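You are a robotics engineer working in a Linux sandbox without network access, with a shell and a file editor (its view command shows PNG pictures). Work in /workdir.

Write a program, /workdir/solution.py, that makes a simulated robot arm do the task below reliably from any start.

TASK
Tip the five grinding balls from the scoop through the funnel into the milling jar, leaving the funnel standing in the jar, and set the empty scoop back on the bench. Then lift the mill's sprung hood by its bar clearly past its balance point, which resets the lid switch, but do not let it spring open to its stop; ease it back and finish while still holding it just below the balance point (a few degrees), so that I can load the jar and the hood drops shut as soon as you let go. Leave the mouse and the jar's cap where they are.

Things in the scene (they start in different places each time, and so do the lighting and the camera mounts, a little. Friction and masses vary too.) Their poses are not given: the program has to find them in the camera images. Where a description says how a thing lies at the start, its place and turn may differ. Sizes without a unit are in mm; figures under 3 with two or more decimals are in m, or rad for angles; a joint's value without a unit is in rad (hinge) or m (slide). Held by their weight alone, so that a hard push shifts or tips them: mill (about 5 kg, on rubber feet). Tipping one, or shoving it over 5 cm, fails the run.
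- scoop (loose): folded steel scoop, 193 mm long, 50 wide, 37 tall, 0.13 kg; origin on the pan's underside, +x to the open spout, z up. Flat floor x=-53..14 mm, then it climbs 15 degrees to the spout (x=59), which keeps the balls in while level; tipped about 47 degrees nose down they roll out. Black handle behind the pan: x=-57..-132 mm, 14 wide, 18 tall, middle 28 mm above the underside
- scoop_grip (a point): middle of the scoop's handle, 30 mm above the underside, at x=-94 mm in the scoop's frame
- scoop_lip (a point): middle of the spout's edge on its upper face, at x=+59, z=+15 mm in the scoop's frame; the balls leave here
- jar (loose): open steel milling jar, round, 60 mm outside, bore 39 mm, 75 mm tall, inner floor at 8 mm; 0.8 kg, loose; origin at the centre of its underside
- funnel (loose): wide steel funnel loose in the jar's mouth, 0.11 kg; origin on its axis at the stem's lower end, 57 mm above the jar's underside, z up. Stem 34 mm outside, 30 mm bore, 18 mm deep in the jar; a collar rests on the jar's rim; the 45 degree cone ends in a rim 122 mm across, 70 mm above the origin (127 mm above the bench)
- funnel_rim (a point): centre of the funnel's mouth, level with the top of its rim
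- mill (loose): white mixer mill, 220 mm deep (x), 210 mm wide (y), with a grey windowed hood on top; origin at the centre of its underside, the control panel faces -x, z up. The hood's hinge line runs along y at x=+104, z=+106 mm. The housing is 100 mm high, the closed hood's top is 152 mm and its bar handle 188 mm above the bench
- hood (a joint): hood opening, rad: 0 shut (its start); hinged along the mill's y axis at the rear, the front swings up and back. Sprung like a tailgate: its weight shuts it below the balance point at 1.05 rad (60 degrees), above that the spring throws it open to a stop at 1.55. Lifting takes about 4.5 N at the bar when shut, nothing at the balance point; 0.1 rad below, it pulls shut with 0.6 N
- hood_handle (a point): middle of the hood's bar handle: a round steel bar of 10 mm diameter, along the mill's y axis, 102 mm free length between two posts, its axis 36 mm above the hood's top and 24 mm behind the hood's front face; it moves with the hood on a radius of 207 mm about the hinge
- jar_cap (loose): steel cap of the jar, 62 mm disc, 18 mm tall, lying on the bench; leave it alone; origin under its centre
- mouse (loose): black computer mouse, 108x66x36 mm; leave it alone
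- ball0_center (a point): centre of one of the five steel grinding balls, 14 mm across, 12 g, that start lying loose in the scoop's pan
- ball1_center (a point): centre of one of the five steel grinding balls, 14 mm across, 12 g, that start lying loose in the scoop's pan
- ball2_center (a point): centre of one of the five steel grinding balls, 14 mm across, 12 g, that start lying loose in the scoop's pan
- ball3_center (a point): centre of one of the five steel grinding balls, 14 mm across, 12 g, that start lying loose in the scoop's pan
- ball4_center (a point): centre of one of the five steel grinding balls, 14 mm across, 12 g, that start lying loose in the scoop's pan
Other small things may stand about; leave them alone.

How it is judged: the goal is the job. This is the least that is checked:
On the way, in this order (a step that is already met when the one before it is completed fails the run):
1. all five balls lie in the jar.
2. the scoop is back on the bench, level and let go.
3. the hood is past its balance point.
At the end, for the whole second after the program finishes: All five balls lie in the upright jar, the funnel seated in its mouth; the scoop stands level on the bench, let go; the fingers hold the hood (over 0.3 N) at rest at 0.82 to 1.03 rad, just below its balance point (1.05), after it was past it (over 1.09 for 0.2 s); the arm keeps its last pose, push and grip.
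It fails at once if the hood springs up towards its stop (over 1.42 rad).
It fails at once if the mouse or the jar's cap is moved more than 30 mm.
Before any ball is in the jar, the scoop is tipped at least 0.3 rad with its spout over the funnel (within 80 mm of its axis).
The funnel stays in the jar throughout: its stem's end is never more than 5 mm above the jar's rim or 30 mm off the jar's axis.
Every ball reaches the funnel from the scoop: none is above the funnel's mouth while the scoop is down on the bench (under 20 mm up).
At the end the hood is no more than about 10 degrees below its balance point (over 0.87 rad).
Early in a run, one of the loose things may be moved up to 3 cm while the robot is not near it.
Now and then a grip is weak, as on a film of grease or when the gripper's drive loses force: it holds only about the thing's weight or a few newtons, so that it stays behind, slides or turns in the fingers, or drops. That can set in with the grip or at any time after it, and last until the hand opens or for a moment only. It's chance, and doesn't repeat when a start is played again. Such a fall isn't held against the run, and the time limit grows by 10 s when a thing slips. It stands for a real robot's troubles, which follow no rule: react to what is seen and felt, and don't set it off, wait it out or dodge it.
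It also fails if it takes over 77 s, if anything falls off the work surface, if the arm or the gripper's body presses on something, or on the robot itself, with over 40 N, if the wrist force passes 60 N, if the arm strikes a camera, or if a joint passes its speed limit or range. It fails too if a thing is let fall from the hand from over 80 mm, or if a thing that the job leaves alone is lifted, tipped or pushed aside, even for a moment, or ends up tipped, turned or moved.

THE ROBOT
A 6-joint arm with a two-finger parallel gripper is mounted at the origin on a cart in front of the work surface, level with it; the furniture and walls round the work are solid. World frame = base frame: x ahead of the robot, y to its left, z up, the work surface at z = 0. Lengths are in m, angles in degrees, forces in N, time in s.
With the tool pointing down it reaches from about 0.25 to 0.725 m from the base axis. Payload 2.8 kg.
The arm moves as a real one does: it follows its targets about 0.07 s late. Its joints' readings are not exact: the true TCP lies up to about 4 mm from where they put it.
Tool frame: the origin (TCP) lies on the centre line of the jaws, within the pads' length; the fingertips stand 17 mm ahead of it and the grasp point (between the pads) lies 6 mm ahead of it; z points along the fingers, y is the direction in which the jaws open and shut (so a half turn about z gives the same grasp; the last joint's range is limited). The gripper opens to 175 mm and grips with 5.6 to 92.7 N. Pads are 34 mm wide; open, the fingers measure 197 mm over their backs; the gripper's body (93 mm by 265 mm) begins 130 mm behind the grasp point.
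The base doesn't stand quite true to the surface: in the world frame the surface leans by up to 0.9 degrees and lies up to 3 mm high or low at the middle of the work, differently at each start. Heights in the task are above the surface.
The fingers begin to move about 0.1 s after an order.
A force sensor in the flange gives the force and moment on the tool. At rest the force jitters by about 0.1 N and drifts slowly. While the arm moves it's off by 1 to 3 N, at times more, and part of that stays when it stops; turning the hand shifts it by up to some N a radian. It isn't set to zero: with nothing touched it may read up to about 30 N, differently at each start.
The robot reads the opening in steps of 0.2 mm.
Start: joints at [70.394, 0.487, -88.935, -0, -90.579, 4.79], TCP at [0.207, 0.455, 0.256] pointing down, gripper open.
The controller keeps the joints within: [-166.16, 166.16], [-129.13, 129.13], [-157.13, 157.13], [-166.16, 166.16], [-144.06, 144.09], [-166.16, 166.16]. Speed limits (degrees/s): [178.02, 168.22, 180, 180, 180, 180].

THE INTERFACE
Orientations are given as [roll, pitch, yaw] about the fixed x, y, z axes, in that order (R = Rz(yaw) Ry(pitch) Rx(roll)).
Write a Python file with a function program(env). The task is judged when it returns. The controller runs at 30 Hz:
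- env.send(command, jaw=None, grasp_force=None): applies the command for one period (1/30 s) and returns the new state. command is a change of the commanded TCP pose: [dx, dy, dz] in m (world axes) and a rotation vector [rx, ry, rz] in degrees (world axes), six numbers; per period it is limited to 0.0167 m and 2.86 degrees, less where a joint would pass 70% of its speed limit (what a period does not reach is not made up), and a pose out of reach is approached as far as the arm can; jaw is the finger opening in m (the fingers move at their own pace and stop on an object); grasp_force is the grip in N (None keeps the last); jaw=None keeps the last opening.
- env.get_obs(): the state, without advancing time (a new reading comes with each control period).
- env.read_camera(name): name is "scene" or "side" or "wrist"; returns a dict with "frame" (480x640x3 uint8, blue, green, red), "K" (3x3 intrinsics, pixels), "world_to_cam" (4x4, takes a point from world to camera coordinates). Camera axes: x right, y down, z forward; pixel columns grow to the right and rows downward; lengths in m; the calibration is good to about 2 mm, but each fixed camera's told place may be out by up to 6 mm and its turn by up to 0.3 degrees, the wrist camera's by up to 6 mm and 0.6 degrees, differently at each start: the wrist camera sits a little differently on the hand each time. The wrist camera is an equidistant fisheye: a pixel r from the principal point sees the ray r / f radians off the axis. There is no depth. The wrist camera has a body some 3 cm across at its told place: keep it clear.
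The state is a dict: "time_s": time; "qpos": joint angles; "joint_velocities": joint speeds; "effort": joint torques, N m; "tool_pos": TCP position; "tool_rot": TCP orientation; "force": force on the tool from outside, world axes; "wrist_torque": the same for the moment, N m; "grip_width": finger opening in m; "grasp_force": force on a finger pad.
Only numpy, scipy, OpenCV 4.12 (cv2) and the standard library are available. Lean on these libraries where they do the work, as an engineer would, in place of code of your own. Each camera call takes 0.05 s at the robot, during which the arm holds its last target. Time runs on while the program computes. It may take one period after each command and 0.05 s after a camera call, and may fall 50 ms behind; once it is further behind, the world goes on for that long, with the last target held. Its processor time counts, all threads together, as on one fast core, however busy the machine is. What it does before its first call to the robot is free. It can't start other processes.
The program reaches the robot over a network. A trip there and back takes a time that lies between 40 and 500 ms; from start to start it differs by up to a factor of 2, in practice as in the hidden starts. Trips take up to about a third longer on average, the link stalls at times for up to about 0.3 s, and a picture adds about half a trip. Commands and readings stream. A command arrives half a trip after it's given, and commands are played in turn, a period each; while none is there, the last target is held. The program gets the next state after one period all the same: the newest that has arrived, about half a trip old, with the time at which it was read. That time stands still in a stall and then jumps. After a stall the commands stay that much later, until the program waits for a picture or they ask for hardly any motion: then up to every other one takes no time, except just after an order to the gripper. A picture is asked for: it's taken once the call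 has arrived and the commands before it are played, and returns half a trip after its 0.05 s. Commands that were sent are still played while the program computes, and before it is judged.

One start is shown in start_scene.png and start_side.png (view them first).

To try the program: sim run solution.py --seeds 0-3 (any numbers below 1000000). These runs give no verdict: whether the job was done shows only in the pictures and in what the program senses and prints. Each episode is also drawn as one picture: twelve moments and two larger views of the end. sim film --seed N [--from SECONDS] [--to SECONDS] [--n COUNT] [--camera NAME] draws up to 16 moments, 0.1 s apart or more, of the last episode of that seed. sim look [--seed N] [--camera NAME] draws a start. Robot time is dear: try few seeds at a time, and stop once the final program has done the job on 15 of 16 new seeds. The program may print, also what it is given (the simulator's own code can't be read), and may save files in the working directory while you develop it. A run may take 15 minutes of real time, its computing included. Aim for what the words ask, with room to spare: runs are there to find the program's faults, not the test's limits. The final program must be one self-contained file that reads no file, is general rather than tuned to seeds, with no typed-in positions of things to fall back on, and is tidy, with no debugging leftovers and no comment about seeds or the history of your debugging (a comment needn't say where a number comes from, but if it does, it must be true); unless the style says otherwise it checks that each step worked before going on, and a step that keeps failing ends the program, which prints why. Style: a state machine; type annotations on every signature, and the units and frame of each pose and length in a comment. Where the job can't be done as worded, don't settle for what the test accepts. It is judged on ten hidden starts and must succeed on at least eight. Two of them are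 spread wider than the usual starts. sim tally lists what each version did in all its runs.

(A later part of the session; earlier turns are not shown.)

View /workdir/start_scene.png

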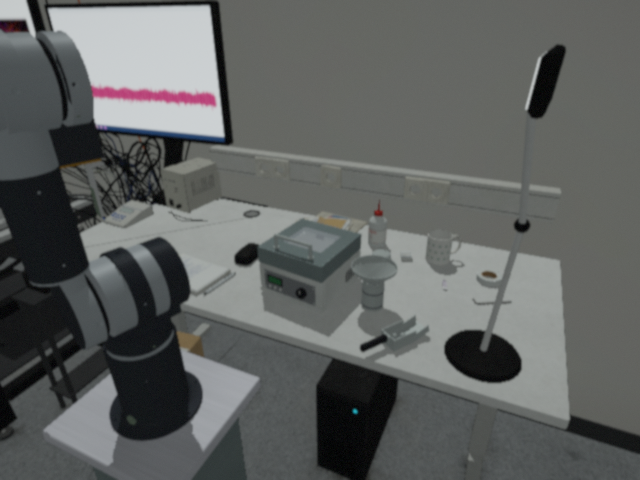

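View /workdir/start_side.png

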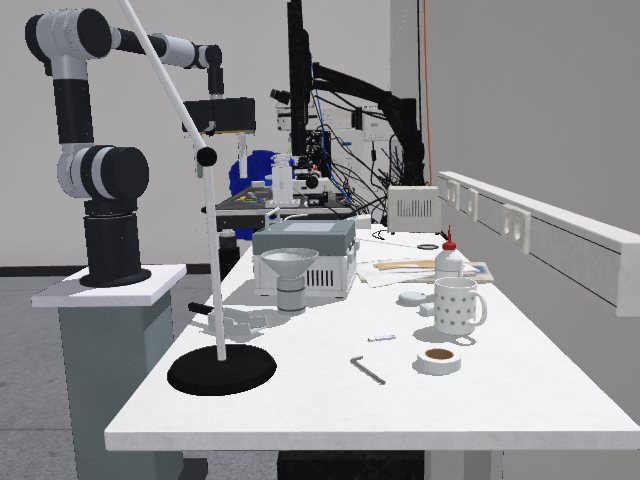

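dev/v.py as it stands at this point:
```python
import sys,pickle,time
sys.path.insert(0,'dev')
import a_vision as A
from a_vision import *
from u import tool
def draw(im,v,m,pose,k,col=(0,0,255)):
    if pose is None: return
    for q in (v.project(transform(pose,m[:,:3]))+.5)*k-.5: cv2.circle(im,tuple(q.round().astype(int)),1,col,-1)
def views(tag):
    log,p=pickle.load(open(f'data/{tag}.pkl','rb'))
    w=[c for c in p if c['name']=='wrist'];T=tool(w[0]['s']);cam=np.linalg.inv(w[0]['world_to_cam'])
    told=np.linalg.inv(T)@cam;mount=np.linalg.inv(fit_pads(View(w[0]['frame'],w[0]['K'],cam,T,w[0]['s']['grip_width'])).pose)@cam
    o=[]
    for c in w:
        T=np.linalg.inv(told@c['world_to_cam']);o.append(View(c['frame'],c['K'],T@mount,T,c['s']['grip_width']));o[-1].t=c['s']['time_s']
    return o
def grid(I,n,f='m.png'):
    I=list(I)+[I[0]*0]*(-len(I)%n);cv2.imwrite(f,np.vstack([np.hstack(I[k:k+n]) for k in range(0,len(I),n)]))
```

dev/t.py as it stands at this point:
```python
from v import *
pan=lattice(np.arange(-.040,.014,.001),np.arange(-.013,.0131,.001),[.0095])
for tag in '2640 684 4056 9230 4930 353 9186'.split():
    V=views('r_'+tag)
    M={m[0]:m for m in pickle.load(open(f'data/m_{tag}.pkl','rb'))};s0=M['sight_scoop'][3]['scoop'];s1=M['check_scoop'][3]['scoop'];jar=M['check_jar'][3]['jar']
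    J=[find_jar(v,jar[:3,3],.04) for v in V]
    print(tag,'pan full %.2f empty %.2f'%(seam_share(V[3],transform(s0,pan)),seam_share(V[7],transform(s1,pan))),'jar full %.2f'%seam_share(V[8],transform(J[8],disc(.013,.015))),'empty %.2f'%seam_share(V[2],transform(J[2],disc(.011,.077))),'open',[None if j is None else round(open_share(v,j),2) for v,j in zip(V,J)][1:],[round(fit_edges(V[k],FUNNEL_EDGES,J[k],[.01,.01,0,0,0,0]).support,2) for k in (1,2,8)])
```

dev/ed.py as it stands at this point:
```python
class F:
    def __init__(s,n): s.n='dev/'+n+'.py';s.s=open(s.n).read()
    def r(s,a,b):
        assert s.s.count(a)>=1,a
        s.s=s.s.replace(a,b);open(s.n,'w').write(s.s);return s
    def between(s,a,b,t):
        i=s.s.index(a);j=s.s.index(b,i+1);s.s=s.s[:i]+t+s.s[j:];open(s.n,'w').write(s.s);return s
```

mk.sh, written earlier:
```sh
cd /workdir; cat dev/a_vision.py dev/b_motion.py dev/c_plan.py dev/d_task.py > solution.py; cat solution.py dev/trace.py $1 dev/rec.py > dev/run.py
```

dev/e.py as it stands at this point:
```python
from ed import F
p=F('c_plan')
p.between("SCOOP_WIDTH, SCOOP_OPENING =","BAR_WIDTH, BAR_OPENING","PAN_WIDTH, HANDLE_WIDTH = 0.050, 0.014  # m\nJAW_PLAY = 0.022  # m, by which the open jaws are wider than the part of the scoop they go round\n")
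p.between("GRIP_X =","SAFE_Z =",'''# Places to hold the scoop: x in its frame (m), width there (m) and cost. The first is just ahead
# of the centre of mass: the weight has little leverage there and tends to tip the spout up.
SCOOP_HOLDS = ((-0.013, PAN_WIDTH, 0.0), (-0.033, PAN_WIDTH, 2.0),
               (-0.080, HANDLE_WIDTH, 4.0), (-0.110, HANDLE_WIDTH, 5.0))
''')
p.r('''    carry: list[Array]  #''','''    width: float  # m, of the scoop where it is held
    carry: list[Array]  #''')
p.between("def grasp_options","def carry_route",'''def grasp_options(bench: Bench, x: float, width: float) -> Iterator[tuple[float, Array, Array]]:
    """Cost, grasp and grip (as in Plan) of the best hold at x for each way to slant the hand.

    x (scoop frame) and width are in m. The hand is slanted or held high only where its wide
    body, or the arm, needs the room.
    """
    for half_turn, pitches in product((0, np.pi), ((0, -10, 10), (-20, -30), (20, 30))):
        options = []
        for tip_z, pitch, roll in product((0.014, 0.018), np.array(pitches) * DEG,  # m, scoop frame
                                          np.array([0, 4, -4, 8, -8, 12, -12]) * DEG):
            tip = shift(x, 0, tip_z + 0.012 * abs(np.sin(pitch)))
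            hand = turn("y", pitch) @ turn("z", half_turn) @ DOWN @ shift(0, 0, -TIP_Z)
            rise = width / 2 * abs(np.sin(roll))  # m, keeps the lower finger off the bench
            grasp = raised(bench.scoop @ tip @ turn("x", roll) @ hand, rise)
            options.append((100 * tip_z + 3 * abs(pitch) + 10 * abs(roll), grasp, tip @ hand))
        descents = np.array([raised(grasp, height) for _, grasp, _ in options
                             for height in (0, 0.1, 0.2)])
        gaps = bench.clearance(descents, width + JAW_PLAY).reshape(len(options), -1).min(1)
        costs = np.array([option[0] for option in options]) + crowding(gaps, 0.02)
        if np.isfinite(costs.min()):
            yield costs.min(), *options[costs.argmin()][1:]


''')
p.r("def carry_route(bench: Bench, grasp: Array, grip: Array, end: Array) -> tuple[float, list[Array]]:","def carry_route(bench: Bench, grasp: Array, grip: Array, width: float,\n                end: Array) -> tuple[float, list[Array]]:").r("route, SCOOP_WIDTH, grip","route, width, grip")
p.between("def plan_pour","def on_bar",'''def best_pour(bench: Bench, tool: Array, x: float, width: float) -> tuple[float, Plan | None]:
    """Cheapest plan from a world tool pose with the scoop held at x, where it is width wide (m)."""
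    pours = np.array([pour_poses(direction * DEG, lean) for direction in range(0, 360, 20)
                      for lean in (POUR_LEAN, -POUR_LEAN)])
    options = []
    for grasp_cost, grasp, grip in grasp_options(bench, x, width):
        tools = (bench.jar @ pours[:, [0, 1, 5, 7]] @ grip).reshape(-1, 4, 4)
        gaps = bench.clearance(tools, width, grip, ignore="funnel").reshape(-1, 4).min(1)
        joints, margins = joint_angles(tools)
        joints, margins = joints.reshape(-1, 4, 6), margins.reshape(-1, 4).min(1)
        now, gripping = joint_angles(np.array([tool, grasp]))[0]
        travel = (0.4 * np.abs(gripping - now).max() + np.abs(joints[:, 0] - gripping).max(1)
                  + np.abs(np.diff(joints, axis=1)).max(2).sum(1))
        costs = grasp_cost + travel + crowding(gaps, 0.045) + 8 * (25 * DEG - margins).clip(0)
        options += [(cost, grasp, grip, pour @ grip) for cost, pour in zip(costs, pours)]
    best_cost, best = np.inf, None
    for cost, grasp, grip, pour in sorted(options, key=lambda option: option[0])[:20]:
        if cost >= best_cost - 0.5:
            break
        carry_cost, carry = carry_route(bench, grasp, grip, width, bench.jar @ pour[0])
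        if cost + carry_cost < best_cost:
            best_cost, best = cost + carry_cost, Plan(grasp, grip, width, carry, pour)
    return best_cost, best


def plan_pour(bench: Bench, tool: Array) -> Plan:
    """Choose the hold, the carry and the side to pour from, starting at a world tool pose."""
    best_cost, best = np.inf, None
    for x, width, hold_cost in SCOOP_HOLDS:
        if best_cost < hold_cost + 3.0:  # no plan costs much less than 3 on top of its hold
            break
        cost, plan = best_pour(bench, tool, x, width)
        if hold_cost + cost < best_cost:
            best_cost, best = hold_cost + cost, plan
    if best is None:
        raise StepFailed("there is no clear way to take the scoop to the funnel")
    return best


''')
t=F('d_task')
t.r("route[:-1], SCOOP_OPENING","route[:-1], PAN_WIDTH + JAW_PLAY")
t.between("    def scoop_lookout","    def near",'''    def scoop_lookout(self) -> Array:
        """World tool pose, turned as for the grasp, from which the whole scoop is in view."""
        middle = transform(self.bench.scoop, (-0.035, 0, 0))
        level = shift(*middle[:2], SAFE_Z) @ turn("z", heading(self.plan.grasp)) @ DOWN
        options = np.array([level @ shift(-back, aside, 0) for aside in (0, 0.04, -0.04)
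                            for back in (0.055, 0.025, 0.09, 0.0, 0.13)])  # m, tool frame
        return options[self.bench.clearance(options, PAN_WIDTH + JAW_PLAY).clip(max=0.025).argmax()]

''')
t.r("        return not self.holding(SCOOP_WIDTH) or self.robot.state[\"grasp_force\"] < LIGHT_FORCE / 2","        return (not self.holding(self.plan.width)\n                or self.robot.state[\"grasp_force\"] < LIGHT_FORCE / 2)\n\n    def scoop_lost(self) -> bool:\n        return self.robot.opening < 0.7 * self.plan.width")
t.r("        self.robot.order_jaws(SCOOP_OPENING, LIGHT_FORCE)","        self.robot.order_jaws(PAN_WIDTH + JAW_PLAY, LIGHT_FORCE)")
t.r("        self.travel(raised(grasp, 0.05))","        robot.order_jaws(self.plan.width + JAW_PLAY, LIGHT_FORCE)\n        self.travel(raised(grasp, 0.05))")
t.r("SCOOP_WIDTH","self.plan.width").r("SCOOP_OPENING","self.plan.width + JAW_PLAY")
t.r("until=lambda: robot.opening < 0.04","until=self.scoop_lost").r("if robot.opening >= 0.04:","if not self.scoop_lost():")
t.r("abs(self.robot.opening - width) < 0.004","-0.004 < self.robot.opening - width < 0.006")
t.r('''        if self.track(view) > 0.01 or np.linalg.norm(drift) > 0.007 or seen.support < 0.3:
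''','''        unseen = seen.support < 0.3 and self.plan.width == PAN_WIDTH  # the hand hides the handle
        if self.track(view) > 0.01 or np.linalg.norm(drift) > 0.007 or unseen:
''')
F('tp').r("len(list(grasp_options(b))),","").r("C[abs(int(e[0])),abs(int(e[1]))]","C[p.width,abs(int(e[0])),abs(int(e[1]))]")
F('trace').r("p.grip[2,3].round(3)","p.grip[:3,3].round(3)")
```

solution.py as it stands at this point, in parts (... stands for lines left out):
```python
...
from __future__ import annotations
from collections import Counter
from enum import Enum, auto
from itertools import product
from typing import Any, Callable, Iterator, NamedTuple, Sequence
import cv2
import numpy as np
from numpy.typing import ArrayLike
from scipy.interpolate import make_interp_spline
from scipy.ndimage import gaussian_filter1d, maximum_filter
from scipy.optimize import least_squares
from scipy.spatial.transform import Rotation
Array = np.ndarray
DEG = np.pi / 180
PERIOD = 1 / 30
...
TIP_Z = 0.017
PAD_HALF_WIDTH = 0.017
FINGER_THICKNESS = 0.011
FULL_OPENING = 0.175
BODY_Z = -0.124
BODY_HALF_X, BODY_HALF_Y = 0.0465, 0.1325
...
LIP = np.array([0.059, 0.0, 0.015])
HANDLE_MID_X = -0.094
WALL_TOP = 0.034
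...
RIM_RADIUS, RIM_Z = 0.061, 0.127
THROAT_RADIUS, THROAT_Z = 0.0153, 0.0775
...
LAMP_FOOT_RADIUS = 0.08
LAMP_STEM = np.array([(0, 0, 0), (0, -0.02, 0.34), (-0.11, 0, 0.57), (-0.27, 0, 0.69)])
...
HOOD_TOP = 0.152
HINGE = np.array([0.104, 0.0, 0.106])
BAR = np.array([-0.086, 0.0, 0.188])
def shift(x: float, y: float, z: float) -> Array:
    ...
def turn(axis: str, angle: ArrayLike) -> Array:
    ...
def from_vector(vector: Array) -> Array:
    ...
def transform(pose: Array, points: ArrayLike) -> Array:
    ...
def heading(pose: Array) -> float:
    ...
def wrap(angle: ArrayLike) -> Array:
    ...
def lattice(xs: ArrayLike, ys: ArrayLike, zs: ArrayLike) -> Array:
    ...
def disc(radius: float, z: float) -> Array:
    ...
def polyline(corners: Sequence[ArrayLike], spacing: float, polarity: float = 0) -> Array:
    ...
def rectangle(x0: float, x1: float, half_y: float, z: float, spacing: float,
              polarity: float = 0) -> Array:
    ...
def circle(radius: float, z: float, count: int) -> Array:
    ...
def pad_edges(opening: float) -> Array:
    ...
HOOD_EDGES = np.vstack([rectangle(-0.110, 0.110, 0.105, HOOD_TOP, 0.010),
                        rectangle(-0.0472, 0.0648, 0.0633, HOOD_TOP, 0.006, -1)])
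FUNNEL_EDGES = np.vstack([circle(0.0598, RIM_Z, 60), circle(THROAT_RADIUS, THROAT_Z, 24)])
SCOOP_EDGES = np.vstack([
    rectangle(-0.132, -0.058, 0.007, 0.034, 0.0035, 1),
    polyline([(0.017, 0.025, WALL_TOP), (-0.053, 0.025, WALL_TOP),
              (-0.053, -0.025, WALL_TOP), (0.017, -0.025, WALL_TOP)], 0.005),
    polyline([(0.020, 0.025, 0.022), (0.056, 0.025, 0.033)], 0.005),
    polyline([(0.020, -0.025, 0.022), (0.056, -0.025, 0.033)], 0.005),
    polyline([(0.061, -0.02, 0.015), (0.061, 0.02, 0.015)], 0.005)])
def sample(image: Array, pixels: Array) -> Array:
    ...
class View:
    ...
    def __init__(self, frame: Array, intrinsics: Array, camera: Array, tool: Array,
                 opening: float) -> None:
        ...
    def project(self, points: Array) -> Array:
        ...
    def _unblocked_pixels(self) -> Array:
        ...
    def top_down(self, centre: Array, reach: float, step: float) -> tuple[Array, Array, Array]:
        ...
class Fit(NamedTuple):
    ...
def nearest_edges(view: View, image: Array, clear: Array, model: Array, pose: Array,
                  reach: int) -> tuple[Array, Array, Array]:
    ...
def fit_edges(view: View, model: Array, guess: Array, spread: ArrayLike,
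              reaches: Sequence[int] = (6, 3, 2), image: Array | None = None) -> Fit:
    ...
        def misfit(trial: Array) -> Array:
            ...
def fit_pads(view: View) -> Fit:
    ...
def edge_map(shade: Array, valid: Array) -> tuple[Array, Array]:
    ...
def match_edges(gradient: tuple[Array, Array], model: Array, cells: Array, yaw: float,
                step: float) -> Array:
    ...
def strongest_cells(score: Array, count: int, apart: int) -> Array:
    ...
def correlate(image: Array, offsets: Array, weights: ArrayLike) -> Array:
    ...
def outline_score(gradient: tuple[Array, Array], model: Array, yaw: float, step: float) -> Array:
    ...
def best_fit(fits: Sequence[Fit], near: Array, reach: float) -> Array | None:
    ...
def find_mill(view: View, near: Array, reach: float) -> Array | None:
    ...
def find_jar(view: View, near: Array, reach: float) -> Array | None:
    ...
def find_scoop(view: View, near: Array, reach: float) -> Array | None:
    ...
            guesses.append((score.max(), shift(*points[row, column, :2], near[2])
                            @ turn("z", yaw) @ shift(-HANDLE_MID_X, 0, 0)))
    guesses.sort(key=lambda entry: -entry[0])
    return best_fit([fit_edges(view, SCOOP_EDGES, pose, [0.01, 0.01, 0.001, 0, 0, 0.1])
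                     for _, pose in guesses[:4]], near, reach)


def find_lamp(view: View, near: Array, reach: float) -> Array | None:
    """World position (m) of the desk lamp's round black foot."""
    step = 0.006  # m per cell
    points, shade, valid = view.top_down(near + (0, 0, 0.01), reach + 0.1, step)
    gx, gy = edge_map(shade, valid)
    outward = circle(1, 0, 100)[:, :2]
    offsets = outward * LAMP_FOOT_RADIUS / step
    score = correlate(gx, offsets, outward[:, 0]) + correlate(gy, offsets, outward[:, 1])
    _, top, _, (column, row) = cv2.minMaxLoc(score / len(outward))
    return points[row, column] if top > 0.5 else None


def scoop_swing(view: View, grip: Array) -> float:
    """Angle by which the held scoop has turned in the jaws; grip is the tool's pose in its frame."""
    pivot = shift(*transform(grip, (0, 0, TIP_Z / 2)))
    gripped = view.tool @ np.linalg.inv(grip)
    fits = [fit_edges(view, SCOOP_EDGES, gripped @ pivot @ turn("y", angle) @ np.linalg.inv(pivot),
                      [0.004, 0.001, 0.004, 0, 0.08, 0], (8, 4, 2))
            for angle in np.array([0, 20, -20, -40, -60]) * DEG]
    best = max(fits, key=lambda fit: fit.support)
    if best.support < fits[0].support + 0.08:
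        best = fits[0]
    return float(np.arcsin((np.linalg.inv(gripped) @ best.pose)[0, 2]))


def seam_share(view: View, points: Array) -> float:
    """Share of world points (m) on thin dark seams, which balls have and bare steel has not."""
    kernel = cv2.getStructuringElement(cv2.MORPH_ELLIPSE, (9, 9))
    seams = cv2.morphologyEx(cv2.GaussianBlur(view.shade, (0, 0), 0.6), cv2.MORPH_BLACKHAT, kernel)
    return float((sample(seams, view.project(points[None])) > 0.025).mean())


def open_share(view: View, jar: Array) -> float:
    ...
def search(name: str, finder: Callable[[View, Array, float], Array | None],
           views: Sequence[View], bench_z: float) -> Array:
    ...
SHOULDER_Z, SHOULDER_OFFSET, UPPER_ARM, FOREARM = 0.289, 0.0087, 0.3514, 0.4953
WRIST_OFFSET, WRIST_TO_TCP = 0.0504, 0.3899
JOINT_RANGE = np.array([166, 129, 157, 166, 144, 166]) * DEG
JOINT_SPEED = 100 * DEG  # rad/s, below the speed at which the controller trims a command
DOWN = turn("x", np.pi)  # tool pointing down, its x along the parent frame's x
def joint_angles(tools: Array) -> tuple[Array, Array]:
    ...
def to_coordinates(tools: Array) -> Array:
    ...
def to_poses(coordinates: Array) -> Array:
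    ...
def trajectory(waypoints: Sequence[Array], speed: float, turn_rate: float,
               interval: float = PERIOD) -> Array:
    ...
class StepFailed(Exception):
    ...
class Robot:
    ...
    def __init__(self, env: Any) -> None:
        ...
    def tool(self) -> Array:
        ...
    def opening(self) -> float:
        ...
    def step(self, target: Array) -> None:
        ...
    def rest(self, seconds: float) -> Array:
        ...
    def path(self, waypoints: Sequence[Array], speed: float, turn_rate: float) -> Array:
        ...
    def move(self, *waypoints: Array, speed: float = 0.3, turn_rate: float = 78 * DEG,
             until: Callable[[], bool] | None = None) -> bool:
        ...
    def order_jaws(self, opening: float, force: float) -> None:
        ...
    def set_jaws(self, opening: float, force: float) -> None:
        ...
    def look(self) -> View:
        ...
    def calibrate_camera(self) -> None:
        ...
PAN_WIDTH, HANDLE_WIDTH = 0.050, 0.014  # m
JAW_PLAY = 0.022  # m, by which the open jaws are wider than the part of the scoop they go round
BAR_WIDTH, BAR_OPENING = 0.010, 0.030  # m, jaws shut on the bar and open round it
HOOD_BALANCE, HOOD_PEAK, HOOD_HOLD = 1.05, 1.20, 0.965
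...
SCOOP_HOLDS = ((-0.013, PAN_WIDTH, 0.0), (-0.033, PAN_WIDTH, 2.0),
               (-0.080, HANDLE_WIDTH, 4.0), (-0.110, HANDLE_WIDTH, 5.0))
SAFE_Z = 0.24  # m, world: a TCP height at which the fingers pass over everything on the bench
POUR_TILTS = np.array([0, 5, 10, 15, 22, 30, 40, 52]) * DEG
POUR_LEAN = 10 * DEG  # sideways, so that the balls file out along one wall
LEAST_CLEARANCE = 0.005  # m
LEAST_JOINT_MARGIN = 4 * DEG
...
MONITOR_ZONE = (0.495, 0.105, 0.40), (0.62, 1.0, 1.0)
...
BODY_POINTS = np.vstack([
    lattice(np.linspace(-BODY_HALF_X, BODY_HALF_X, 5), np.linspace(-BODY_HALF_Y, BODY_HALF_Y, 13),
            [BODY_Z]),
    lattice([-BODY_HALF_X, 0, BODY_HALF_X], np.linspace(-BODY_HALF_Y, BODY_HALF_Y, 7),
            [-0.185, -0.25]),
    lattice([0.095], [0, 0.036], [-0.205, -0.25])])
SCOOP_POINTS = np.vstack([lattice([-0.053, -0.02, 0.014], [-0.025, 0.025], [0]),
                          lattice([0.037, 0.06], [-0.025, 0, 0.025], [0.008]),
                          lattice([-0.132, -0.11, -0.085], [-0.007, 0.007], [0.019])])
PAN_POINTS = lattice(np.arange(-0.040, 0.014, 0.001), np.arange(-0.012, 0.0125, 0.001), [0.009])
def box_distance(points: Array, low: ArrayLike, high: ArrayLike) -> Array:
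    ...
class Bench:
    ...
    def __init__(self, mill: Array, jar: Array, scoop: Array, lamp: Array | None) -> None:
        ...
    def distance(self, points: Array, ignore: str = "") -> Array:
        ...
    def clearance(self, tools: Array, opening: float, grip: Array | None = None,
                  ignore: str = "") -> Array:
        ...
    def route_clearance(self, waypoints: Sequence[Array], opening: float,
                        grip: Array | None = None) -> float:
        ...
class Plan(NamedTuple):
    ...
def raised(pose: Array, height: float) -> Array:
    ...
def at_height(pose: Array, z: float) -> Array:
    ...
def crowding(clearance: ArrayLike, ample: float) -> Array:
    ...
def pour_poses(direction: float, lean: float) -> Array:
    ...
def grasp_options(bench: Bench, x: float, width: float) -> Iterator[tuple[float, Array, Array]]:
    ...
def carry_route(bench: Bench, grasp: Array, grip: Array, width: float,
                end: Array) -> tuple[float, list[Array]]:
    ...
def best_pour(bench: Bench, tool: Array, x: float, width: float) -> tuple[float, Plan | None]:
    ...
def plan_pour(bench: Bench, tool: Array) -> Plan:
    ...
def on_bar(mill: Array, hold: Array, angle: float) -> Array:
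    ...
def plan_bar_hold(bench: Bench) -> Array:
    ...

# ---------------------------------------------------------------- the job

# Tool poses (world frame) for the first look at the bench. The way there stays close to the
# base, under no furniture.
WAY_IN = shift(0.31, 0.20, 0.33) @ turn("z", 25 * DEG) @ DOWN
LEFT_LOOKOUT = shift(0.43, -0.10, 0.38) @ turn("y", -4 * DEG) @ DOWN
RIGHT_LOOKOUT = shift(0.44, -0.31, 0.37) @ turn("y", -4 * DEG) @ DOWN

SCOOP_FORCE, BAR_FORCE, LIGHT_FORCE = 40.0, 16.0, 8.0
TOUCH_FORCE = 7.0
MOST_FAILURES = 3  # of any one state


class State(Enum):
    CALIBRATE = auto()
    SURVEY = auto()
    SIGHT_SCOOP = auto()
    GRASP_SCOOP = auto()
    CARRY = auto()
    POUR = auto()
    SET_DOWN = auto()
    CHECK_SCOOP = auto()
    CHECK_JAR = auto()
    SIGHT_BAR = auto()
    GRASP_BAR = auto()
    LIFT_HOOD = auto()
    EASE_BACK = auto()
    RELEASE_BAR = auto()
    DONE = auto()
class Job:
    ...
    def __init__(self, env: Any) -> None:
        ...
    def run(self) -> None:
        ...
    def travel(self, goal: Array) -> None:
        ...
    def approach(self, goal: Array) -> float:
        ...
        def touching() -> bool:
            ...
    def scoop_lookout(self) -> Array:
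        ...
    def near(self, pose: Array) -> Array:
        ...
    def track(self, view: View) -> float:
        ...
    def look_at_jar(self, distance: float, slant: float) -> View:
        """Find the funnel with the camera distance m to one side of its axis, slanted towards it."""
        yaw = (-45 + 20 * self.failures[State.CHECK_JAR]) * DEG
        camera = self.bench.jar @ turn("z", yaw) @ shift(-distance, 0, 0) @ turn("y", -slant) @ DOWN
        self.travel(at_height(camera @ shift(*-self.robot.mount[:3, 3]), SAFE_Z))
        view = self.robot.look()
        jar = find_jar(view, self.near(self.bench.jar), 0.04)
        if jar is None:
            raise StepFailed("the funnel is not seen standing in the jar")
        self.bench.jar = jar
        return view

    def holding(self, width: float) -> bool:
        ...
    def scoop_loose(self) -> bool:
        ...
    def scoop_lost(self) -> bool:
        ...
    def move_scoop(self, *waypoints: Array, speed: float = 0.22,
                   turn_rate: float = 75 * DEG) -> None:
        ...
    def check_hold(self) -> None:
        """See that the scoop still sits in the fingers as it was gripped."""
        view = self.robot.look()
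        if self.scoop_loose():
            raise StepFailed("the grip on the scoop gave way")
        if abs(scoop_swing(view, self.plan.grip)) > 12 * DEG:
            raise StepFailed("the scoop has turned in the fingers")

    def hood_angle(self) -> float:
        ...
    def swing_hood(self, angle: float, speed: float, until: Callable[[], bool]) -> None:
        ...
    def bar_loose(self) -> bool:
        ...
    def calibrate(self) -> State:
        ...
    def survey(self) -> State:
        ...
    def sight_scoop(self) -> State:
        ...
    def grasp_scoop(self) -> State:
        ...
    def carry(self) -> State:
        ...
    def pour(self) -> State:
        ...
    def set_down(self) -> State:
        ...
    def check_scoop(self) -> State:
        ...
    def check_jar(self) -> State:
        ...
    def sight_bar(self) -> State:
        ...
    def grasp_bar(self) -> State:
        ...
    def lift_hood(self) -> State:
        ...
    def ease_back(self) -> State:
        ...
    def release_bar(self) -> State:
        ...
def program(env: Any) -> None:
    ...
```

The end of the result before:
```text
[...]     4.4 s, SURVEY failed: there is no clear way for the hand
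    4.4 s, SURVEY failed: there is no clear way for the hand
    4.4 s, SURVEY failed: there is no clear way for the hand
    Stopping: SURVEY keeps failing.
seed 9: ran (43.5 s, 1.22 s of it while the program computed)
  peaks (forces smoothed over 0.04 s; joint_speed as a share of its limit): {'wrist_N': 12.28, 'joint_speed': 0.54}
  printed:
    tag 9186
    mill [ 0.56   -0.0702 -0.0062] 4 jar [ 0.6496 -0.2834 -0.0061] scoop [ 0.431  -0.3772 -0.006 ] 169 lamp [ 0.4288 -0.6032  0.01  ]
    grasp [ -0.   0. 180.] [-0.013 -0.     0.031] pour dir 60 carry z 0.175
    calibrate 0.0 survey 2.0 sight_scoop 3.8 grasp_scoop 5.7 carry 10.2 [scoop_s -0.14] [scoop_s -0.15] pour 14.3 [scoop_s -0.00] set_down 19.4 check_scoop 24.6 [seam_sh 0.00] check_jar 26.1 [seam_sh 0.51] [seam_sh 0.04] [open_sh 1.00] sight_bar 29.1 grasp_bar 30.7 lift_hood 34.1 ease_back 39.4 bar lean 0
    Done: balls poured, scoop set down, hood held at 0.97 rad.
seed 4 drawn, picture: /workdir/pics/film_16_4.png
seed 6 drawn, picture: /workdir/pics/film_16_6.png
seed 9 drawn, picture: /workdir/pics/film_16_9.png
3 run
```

```bash
cd /workdir; cat > dev/t.py <<'E'
from v import *
I=[]
for tag in ('20706','9230'):
    B=pickle.load(open(f'data/m_{tag}.pkl','rb'))[-1][3];print({k:(b[:3,3] if b.ndim==2 else b) for k,b in B.items()})
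    v=views('r_'+tag)[2];im=cv2.resize(v.frame,None,fx=1.5,fy=1.5)
    for n,m in (('mill',HOOD_EDGES),('jar',FUNNEL_EDGES),('scoop',SCOOP_EDGES)): draw(im,v,m,B[n],1.5)
    I.append(im[:570])
V=views('r_9186');M=pickle.load(open(f'data/m_9186.pkl','rb'))[2]
for v in V[5],V[7]:
    im=cv2.resize(v.frame,None,fx=1.5,fy=1.5);draw(im,v,SCOOP_EDGES,v.tool@np.linalg.inv(M[4][1]),1.5);I.append(im[:570])
grid(I,2)
E
python3 dev/t.py
```

View /workdir/m.png

```text
{'mill': array([ 0.5336, -0.0617, -0.0022]), 'jar': array([ 0.5906, -0.3801, -0.0013]), 'scoop': array([ 0.3936, -0.2822, -0.0011]), 'lamp': array([ 0.6069, -0.3894,  0.01  ])}
{'mill': array([ 0.5494,  0.0138, -0.0032]), 'jar': array([ 0.625 , -0.3462, -0.001 ]), 'scoop': array([ 0.4537, -0.2164, -0.0004]), 'lamp': array([ 0.651 , -0.3521,  0.01  ])}
```

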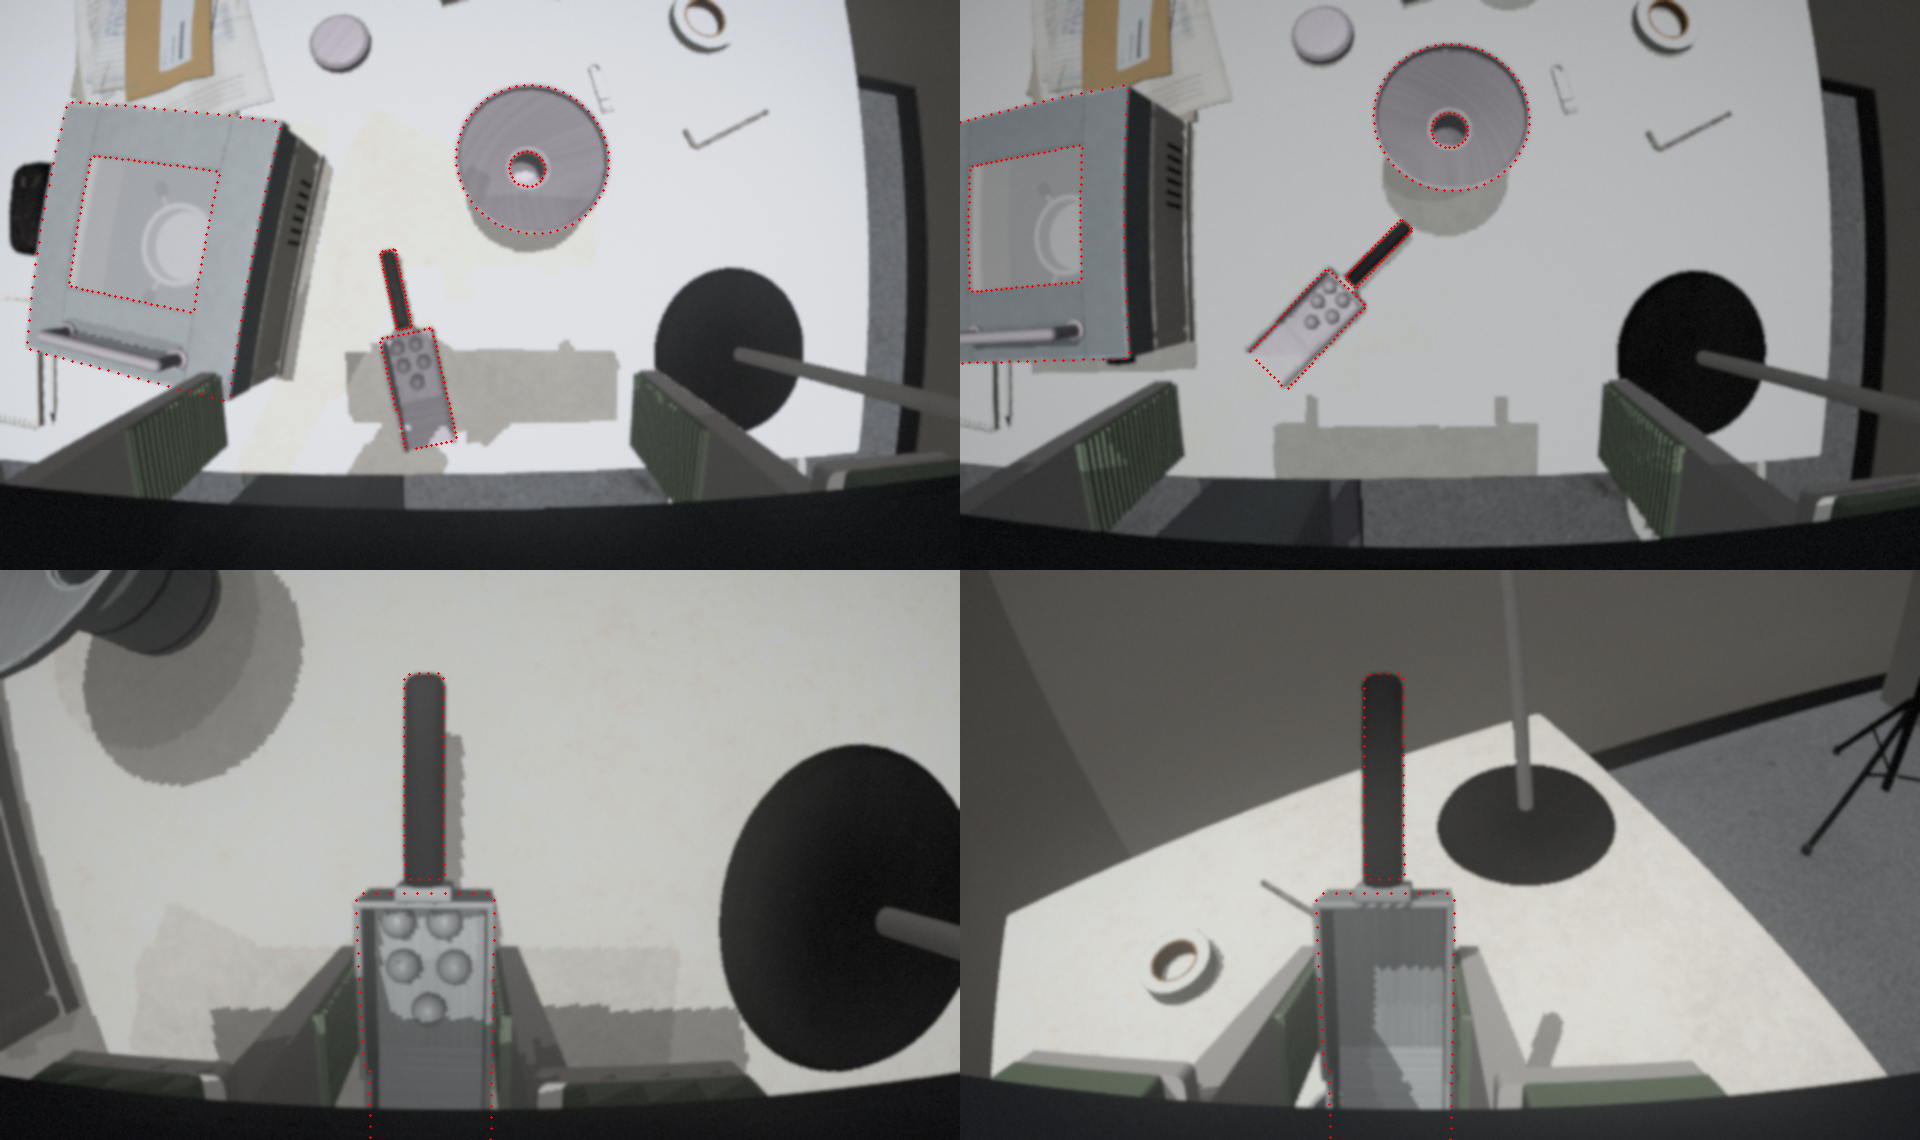

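```bash
cd /workdir; cat > dev/e.py <<'E'
from ed import F
v=F('a_vision')
v.between("def find_lamp","def scoop_swing",'''def find_lamp(view: View, jar: Array) -> Array | None:
    """World position (m) of the desk lamp's round black foot; jar is the jar's world pose."""
    step = 0.006  # m per cell
    points, shade, valid = view.top_down(np.r_[view.camera[:2, 3], jar[2, 3] + 0.01], 0.5, step)
    gx, gy = edge_map(shade, valid)
    outward = circle(1, 0, 100)[:, :2]
    offsets = outward * LAMP_FOOT_RADIUS / step
    score = correlate(gx, offsets, outward[:, 0]) + correlate(gy, offsets, outward[:, 1])
    score *= np.linalg.norm(points - jar[:3, 3], axis=2) > LAMP_FOOT_RADIUS + 0.03
    score *= cv2.blur(shade, (15, 15)) < np.percentile(shade[valid], 80) - 0.5
    _, top, _, (column, row) = cv2.minMaxLoc(score / len(outward))
    return points[row, column] if top > 0.35 else None


''')
v.between("    fits = [fit_edges(view, SCOOP_EDGES, gripped","    best = max(fits, key=lambda fit: fit.support)\n",'''    fits = [fit_edges(view, SCOOP_EDGES, gripped @ pivot @ turn("y", angle) @ np.linalg.inv(pivot),
                      [0.004, 0.001, 0.004, 0, 0.06 if angle else 0.005, 0.01], (8, 4, 2))
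            for angle in np.array([0, 20, -20, -32, -44, -56]) * DEG]
''')
F('d_task').r("shift(0.44, -0.31, 0.37)","shift(0.425, -0.31, 0.37)").r("> 12 * DEG","> 15 * DEG")
E
python3 dev/e.py; sh dev/mk.sh; cat > dev/t.py <<'E'
from v import *
for tag in '20706 9230 2640 684 4056 4930 353 9186'.split():
    V=views('r_'+tag);M=pickle.load(open(f'data/m_{tag}.pkl','rb'));print(tag,find_lamp(V[2],M[1][3]['jar']))
    if len(M)>2:
        g=M[2][4][1];pv=shift(*transform(g,(0,0,TIP_Z/2)));t=time.process_time()
        print('   ',[[round(scoop_swing(v,pv@turn('y',a*DEG)@np.linalg.inv(pv)@g)/DEG) for a in (0,-20,-28,-40,-50)] for v in V[5:7]],(time.process_time()-t)/10)
E
OMP_NUM_THREADS=1 python3 dev/t.py;  timeout 2400 sim run dev/run.py --seeds 4,6,0,3
```

```text
20706 [ 0.4269 -0.6054  0.0087]
9230 [ 0.429  -0.5981  0.009 ]
2640 [ 0.4265 -0.6034  0.0047]
    [[0, -56, -25, 0, 0], [0, 0, -25, -37, -48]] 0.045664575400000004
684 [ 0.428  -0.5985  0.0025]
    [[0, -22, -23, -35, -45], [0, -21, -23, -35, -46]] 0.043663325200000005
4056 [ 0.4254 -0.5979  0.0036]
    [[0, -20, -29, -41, -52], [0, -19, -29, -41, -51]] 0.0445337839
4930 [ 0.4243 -0.601   0.0053]
    [[0, -20, -29, -41, -52], [0, -19, -28, -40, -46]] 0.04424255199999998
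353 [ 0.4253 -0.6014  0.0032]
    [[-56, 0, 0, 0, 0], [0, 0, -48, -60, -22]] 0.04533633560000001
9186 [ 0.4348 -0.6092  0.0055]
    [[0, -26, -22, -34, -45], [0, -27, -23, -35, -46]] 0.045330837599999986
seed 4: ran (5.44 s, 0.38 s of it while the program computed)
  peaks (forces smoothed over 0.04 s; joint_speed as a share of its limit): {'wrist_N': 2.89, 'joint_speed': 0.37}
  printed:
    tag 20706
    Traceback (most recent call last):
      File "/workdir/dev/run.py", line 1220, in program
        try: _program(r)
             ~~~~~~~~^^^
      File "/workdir/dev/run.py", line 1183, in program
        Job(env).run()
        ~~~~~~~~~~~~^^
      File "/workdir/dev/run.py", line 887, in run
        state = action()
      File "/workdir/dev/run.py", line 1188, in g
        _T.append('%s %.1f'%(n,self.robot.state['time_s']));r=f(self)
                                                              ~^^^^^^
      File "/workdir/dev/run.py", line 1046, in survey
        lamp = find_lamp(views[1], views[1].camera[:3, 3] * (1, 1, 0), 0.4)
    TypeError: find_lamp() takes 2 positional arguments but 3 were given
seed 6: ran (5.52 s, 0.39 s of it while the program computed)
  peaks (forces smoothed over 0.04 s; joint_speed as a share of its limit): {'wrist_N': 7.08, 'joint_speed': 0.38}
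  printed:
    tag 9230
    Traceback (most recent call last):
      File "/workdir/dev/run.py", line 1220, in program
        try: _program(r)
             ~~~~~~~~^^^
      File "/workdir/dev/run.py", line 1183, in program
        Job(env).run()
        ~~~~~~~~~~~~^^
      File "/workdir/dev/run.py", line 887, in run
        state = action()
      File "/workdir/dev/run.py", line 1188, in g
        _T.append('%s %.1f'%(n,self.robot.state['time_s']));r=f(self)
                                                              ~^^^^^^
      File "/workdir/dev/run.py", line 1046, in survey
        lamp = find_lamp(views[1], views[1].camera[:3, 3] * (1, 1, 0), 0.4)
    TypeError: find_lamp() takes 2 positional arguments but 3 were given
seed 0: ran (5.48 s, 0.38 s of it while the program computed)
  peaks (forces smoothed over 0.04 s; joint_speed as a share of its limit): {'wrist_N': 2.9, 'joint_speed': 0.37}
  printed:
    tag 9160
    Traceback (most recent call last):
      File "/workdir/dev/run.py", line 1220, in program
        try: _program(r)
             ~~~~~~~~^^^
      File "/workdir/dev/run.py", line 1183, in program
        Job(env).run()
        ~~~~~~~~~~~~^^
      File "/workdir/dev/run.py", line 887, in run
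        state = action()
      File "/workdir/dev/run.py", line 1188, in g
        _T.append('%s %.1f'%(n,self.robot.state['time_s']));r=f(self)
                                                              ~^^^^^^
      File "/workdir/dev/run.py", line 1046, in survey
        lamp = find_lamp(views[1], views[1].camera[:3, 3] * (1, 1, 0), 0.4)
    TypeError: find_lamp() takes 2 positional arguments but 3 were given
seed 3: ran (5.51 s, 0.41 s of it while the program computed)
  peaks (forces smoothed over 0.04 s; joint_speed as a share of its limit): {'wrist_N': 2.86, 'joint_speed': 0.37}
  printed:
    tag 8321
    Traceback (most recent call last):
      File "/workdir/dev/run.py", line 1220, in program
        try: _program(r)
             ~~~~~~~~^^^
      File "/workdir/dev/run.py", line 1183, in program
        Job(env).run()
        ~~~~~~~~~~~~^^
      File "/workdir/dev/run.py", line 887, in run
        state = action()
      File "/workdir/dev/run.py", line 1188, in g
        _T.append('%s %.1f'%(n,self.robot.state['time_s']));r=f(self)
                                                              ~^^^^^^
      File "/workdir/dev/run.py", line 1046, in survey
        lamp = find_lamp(views[1], views[1].camera[:3, 3] * (1, 1, 0), 0.4)
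    TypeError: find_lamp() takes 2 positional arguments but 3 were given
seed 0 drawn, picture: /workdir/pics/film_20_0.png
seed 3 drawn, picture: /workdir/pics/film_20_3.png
seed 4 drawn, picture: /workdir/pics/film_20_4.png
seed 6 drawn, picture: /workdir/pics/film_20_6.png
4 run
```

```bash
cd /workdir; cat > dev/e.py <<'E'
from ed import F
F('d_task').r("find_lamp(views[1], views[1].camera[:3, 3] * (1, 1, 0), 0.4)","find_lamp(views[1], jar)")
v=F('a_vision')
v.between("    fits = [fit_edges(view, SCOOP_EDGES, gripped","def seam_share",'''    x = SCOOP_EDGES[:, 0]
    if grip[0, 0] < 0:  # the camera is over the handle
        model, margin = SCOOP_EDGES, 0.08
    else:  # it sees only the spout and the back wall, which are less distinct
        model, margin = SCOOP_EDGES[(x > 0.018) | np.isclose(x, -0.053)], 0.25
    fits = [fit_edges(view, model, gripped @ pivot @ turn("y", angle) @ np.linalg.inv(pivot),
                      [0.004, 0.001, 0.004, 0, 0.06 if angle else 0.005, 0.01], (8, 4, 2))
            for angle in np.array([0, 20, -20, -32, -44, -56]) * DEG]
    best = max(fits, key=lambda fit: fit.support)
    if best.support < fits[0].support + margin:
        return 0.0
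    return float(np.arcsin((np.linalg.inv(gripped) @ best.pose)[0, 2]))


''')
F('c_plan').r("            options.append((100 * tip_z + 3 * abs(pitch) + 10 * abs(roll), grasp, tip @ hand))","            cost = 100 * tip_z + 3 * abs(pitch) + 10 * abs(roll) + (0 if half_turn else 0.5)\n            options.append((cost, grasp, tip @ hand))").r("body, or the arm, needs the room.\n","body, or the arm, needs the room. With a half turn the camera watches the scoop best.\n")
E
python3 dev/e.py; sh dev/mk.sh; wc -l dev/[abcd]_*.py; OMP_NUM_THREADS=1 python3 dev/t.py | grep -A1 -E '^(353|2640)'
cat > dev/mock.py <<'E'
import sys,io,contextlib;sys.path.insert(0,'.')
import solution as S
from solution import *
MOUNT=np.array([[0,-.9789,-.2042,.0717],[1,0,0,.018],[0,-.2042,.9789,-.2257],[0,0,0,1]])
class Env:
    def __init__(s,b,fault):
        s.T=shift(.207,.455,.256)@turn('z',65.6*DEG)@DOWN;s.t=0;s.w=s.jaw=.175;s.f=10;s.b=b;s.log=[];s.fault=fault;s.lost=False;s.tg=None;s.n=0
    def get_obs(s): return dict(time_s=s.t,tool_pos=s.T[:3,3].copy(),tool_rot=Rotation.from_matrix(s.T[:3,:3]).as_euler('xyz',degrees=True),force=np.zeros(3),grip_width=s.w,grasp_force=s.f if s.jaw==0 else 0)
    def send(s,c,jaw=None,grasp_force=None):
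        assert np.linalg.norm(c[:3])<.0167 and np.linalg.norm(c[3:])<2.86,(c,s.t)
        s.T=s.T.copy();s.T[:3,3]+=c[:3];s.T[:3,:3]=Rotation.from_rotvec(c[3:],degrees=True).as_matrix()@s.T[:3,:3];s.t+=1/30
        if jaw is not None:
            if jaw==0 and s.jaw>0: s.stop=s.job.plan.width if s.T[2,3]<.1 else .01;s.tg=s.t;s.n+=1
            s.jaw=jaw;s.f=grasp_force
        if s.fault and s.jaw==0 and s.n==s.fault[0] and s.t>s.tg+s.fault[1]: s.stop=0
        s.w+=np.clip((s.jaw or s.stop)-s.w,-.006,.006);s.log.append((s.T,s.w,s.jaw));return s.get_obs()
class V: pass
def look(r):
    r.rest(.37);v=V();v.tool=r.tool();v.camera=v.tool@MOUNT;return v
def cal(r): r.mount=MOUNT
Robot.look=look;Robot.calibrate_camera=cal
S.find_mill=lambda *a:b.mill;S.find_jar=lambda *a:b.jar;S.find_scoop=lambda *a:b.scoop;S.find_lamp=lambda v,j:b.lamp
S.fit_edges=lambda v,m,g,*a:Fit(g,1);S.scoop_swing=lambda v,g:0;S.open_share=lambda v,j:1;S.seam_share=lambda v,p:0 if len(p)==len(PAN_POINTS) else .5
rng=np.random.default_rng(int(sys.argv[1]));U=rng.uniform;n=0;T=[]
while n<int(sys.argv[2]):
    b=Bench(shift(U(.46,.60),U(-.16,.05),0)@turn('z',U(-.4,.6)),shift(U(.48,.67),U(-.47,-.25),0),shift(U(.37,.54),U(-.45,-.19),0)@turn('z',U(-3.14,3.14)),np.array([.425,-.6,.01]))
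    P=transform(b.scoop,SCOOP_POINTS)
    if b.distance(P).min()<.025 or np.linalg.norm((P-b.jar[:3,3])[:,:2],axis=1).min()<.06 or b.distance(b.jar[None,:3,3]+(0,0,.01),'funnel')[0]<.08 or np.linalg.norm(b.jar[:3,3])>.77: continue
    n+=1;fault=None if n%4 else (rng.integers(1,3),U(0,8));e=Env(b,fault);e.job=Job(e);o=io.StringIO()
    with contextlib.redirect_stdout(o): e.job.run()
    L=np.array([l[0] for l in e.log]);q,m=joint_angles(L);sp=np.abs(np.diff(q,axis=0)).max()*30/DEG
    c=min(b.clearance(L[k:k+1],e.log[k][1],ignore='mill' if e.log[k][1]<.035 else 'funnel' if e.log[k][2]==0 else '')[0] for k in range(0,len(L),3))
    if not fault:T.append(e.t)
    if 'Done' not in o.getvalue() or sp>116 or c<.004 or e.t>62 or (not fault and 'failed' in o.getvalue()): print(n,fault,'t %.0f sp %.0f c %.3f'%(e.t,sp,c),b.mill[:2,3].round(2),round(heading(b.mill)/DEG),b.jar[:2,3].round(2),b.scoop[:2,3].round(2),round(heading(b.scoop)/DEG),o.getvalue()[:150].replace('\n','|'))
print(np.mean(T),np.max(T))
E
for k in 1 2 3 4; do OMP_NUM_THREADS=1 timeout 400 python3 dev/mock.py $k 60 > dev/o$k.txt 2>&1 & done; wait; cat dev/o?.txt
```

```text
  431 dev/a_vision.py
  159 dev/b_motion.py
  235 dev/c_plan.py
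  364 dev/d_task.py
 1189 total
39.129629629629974 41.700000000000195
6 None t 41 sp 96 c 0.050 [0.53 0.01] -16 [ 0.66 -0.26] [ 0.41 -0.28] -50 25.9 s, CHECK_JAR failed: there is no clear way for the hand|Done: balls poured, scoop set down, hood held at 0.97 rad.|
39 None t 40 sp 103 c 0.002 [0.52 0.01] -6 [ 0.57 -0.37] [ 0.48 -0.3 ] -163 Done: balls poured, scoop set down, hood held at 0.97 rad.|
39.37111111111144 41.76666666666686
14 None t 43 sp 96 c 0.043 [ 0.55 -0.  ] -19 [ 0.66 -0.26] [ 0.44 -0.33] -82 27.4 s, CHECK_JAR failed: there is no clear way for the hand|Done: balls poured, scoop set down, hood held at 0.97 rad.|
50 None t 40 sp 97 c 0.050 [0.59 0.04] 21 [ 0.65 -0.26] [ 0.45 -0.36] -159 25.5 s, CHECK_JAR failed: there is no clear way for the hand|Done: balls poured, scoop set down, hood held at 0.97 rad.|
39.350370370370705 42.53333333333348
3 None t 39 sp 99 c 0.003 [0.5  0.01] -17 [ 0.55 -0.28] [ 0.53 -0.39] -152 Done: balls poured, scoop set down, hood held at 0.97 rad.|
39 None t 40 sp 99 c 0.024 [ 0.57 -0.07] 25 [ 0.64 -0.25] [ 0.37 -0.36] 160 25.7 s, CHECK_JAR failed: there is no clear way for the hand|Done: balls poured, scoop set down, hood held at 0.97 rad.|
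44 (np.int64(2), 4.6324570051802265) t 11 sp 66 c 0.050 [0.57 0.04] 6 [ 0.63 -0.41] [ 0.51 -0.45] 163 3.6 s, SIGHT_SCOOP failed: there is no clear way to take the scoop to the funnel|7.2 s, SIGHT_SCOOP failed: there is no clear way to take the scoop to
39.27185185185218 41.16666666666689
Traceback (most recent call last):
  File "/workdir/dev/t.py", line 3, in <module>
    V=views('r_'+tag);M=pickle.load(open(f'data/m_{tag}.pkl','rb'));print(tag,find_lamp(V[2],M[1][3]['jar']))
                                                                                             ~^^^
IndexError: list index out of range
```

```bash
cd /workdir; cat > dev/e.py <<'E'
from ed import F
F('d_task').between("        yaw = (-45 + 20","        view = self.robot.look()\n        jar = find_jar",'''        aside = shift(-distance, 0, 0) @ turn("y", -slant) @ DOWN @ shift(*-self.robot.mount[:3, 3])
        yaws = np.roll([-45, -25, -60, -5], -self.failures[State.CHECK_JAR]) * DEG
        self.travel(self.first_clear([at_height(self.bench.jar @ turn("z", yaw) @ aside, SAFE_Z)
                                      for yaw in yaws]))
''').between("        options = np.array([level","    def near",'''        return self.first_clear([level @ shift(-back, aside, 0) for aside in (0, 0.04, -0.04)
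                                 for back in (0.055, 0.025, 0.09, 0.0, 0.13)])  # m, tool frame

''').r("    def scoop_lookout",'''    def first_clear(self, tools: Sequence[Array]) -> Array:
        """The first world tool pose with ample room, or else the one with the most."""
        gaps = self.bench.clearance(np.array(tools), PAN_WIDTH + JAW_PLAY)
        return tools[gaps.clip(max=0.02).argmax()]

    def scoop_lookout''')
E
python3 dev/e.py; sh dev/mk.sh; sed -i "s/'20706 9230 2640 684 4056 4930 353 9186'/'2640 353'/" dev/t.py; python3 dev/t.py; OMP_NUM_THREADS=1 timeout 400 python3 dev/mock.py 2 16 && timeout 2400 sim run dev/run.py --seeds 4,6,0,3
```

```text
2640 [ 0.4265 -0.6034  0.0047]
    [[0, 0, -23, -35, -46], [0, -18, -29, -41, -51]] 0.035928992199999996
353 [ 0.4253 -0.6014  0.0032]
    [[0, -20, -23, -35, -47], [0, 0, -22, -34, -46]] 0.0335417061
39.15833333333368 40.63333333333359
seed 4: ran (43.92 s, 1.56 s of it while the program computed)
  peaks (forces smoothed over 0.04 s; joint_speed as a share of its limit): {'wrist_N': 9.76, 'joint_speed': 0.56}
  printed:
    tag 20706
    mill [ 0.5335 -0.0615 -0.0026] -12 jar [ 0.5923 -0.3804 -0.0025] scoop [ 0.3941 -0.2809 -0.0021] -168 lamp [ 0.4299 -0.6054  0.0086]
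    grasp [  0. -20. 180.] [-0.007 -0.     0.034] pour dir 180 carry z 0.182
    calibrate 0.0 survey 2.0 sight_scoop 3.7 grasp_scoop 5.7 carry 10.4 [scoop_s 0.00] [scoop_s 0.00] pour 14.4 [scoop_s 0.00] set_down 19.8 check_scoop 24.8 [seam_sh 0.02] check_jar 26.4 [seam_sh 0.62] [seam_sh 0.05] [open_sh 1.00] sight_bar 29.4 grasp_bar 31.1 lift_hood 34.6 ease_back 39.8 bar lean 0
    Done: balls poured, scoop set down, hood held at 0.97 rad.
seed 6: ran (43.48 s, 1.43 s of it while the program computed)
  peaks (forces smoothed over 0.04 s; joint_speed as a share of its limit): {'wrist_N': 14.47, 'joint_speed': 0.53}
  printed:
    tag 9230
    mill [ 0.5497  0.0145 -0.0041] 1 jar [ 0.6252 -0.346  -0.0011] scoop [ 0.4569 -0.2148 -0.0037] 135 lamp [ 0.4258 -0.5979  0.0088]
    grasp [ -0.  10. 180.] [-0.016 -0.     0.033] pour dir 40 carry z 0.182
    calibrate 0.0 survey 2.0 sight_scoop 3.8 grasp_scoop 5.9 carry 10.5 [scoop_s 0.00] [scoop_s 0.00] pour 14.4 [scoop_s 0.00] set_down 19.6 check_scoop 24.7 [seam_sh 0.00] check_jar 26.3 [seam_sh 0.66] [seam_sh 0.47] [open_sh 1.00] sight_bar 29.1 grasp_bar 30.7 lift_hood 34.1 ease_back 39.4 bar lean 10
    Done: balls poured, scoop set down, hood held at 0.97 rad.
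seed 0: ran (31.98 s, 1.44 s of it while the program computed)
  peaks (forces smoothed over 0.04 s; joint_speed as a share of its limit): {'wrist_N': 10.66, 'joint_speed': 0.47}
  printed:
    tag 9160
    mill [ 0.5282 -0.1291  0.0007] -10 jar [ 0.6057 -0.3467  0.0011] scoop [ 0.3949 -0.3141  0.0001] 166 lamp [ 0.4287 -0.5975  0.011 ]
    grasp [  8.   0. 180.] [-0.013 -0.     0.031] pour dir 60 carry z 0.182
    28.1 s, CHECK_JAR failed: the funnel is not seen standing in the jar
    29.3 s, CHECK_JAR failed: the funnel is not seen standing in the jar
    30.6 s, CHECK_JAR failed: the funnel is not seen standing in the jar
    Stopping: CHECK_JAR keeps failing.
seed 3: ran (42.77 s, 1.31 s of it while the program computed)
  peaks (forces smoothed over 0.04 s; joint_speed as a share of its limit): {'wrist_N': 19.64, 'joint_speed': 0.59}
  printed:
    tag 8321
    mill [ 0.5128 -0.0206 -0.0052] 27 jar [ 0.5612 -0.3188 -0.0046] scoop [ 0.4176 -0.4157 -0.0058] 166 lamp [ 0.4314 -0.5993  0.0057]
    grasp [ -0.   0. 180.] [-0.013 -0.     0.031] pour dir -160 carry z 0.176
    calibrate 0.0 survey 2.0 sight_scoop 3.8 grasp_scoop 5.7 carry 10.2 [scoop_s 0.00] [scoop_s 0.00] pour 14.1 [scoop_s 0.00] set_down 19.3 check_scoop 24.0 [seam_sh 0.00] check_jar 25.6 [seam_sh 0.65] [seam_sh 0.05] [open_sh 1.00] sight_bar 28.4 grasp_bar 29.9 lift_hood 33.3 ease_back 38.6 bar lean 10
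    Done: balls poured, scoop set down, hood held at 0.97 rad.
seed 0 drawn, picture: /workdir/pics/film_24_0.png
seed 3 drawn, picture: /workdir/pics/film_24_3.png
seed 4 drawn, picture: /workdir/pics/film_24_4.png
seed 6 drawn, picture: /workdir/pics/film_24_6.png
4 run
```

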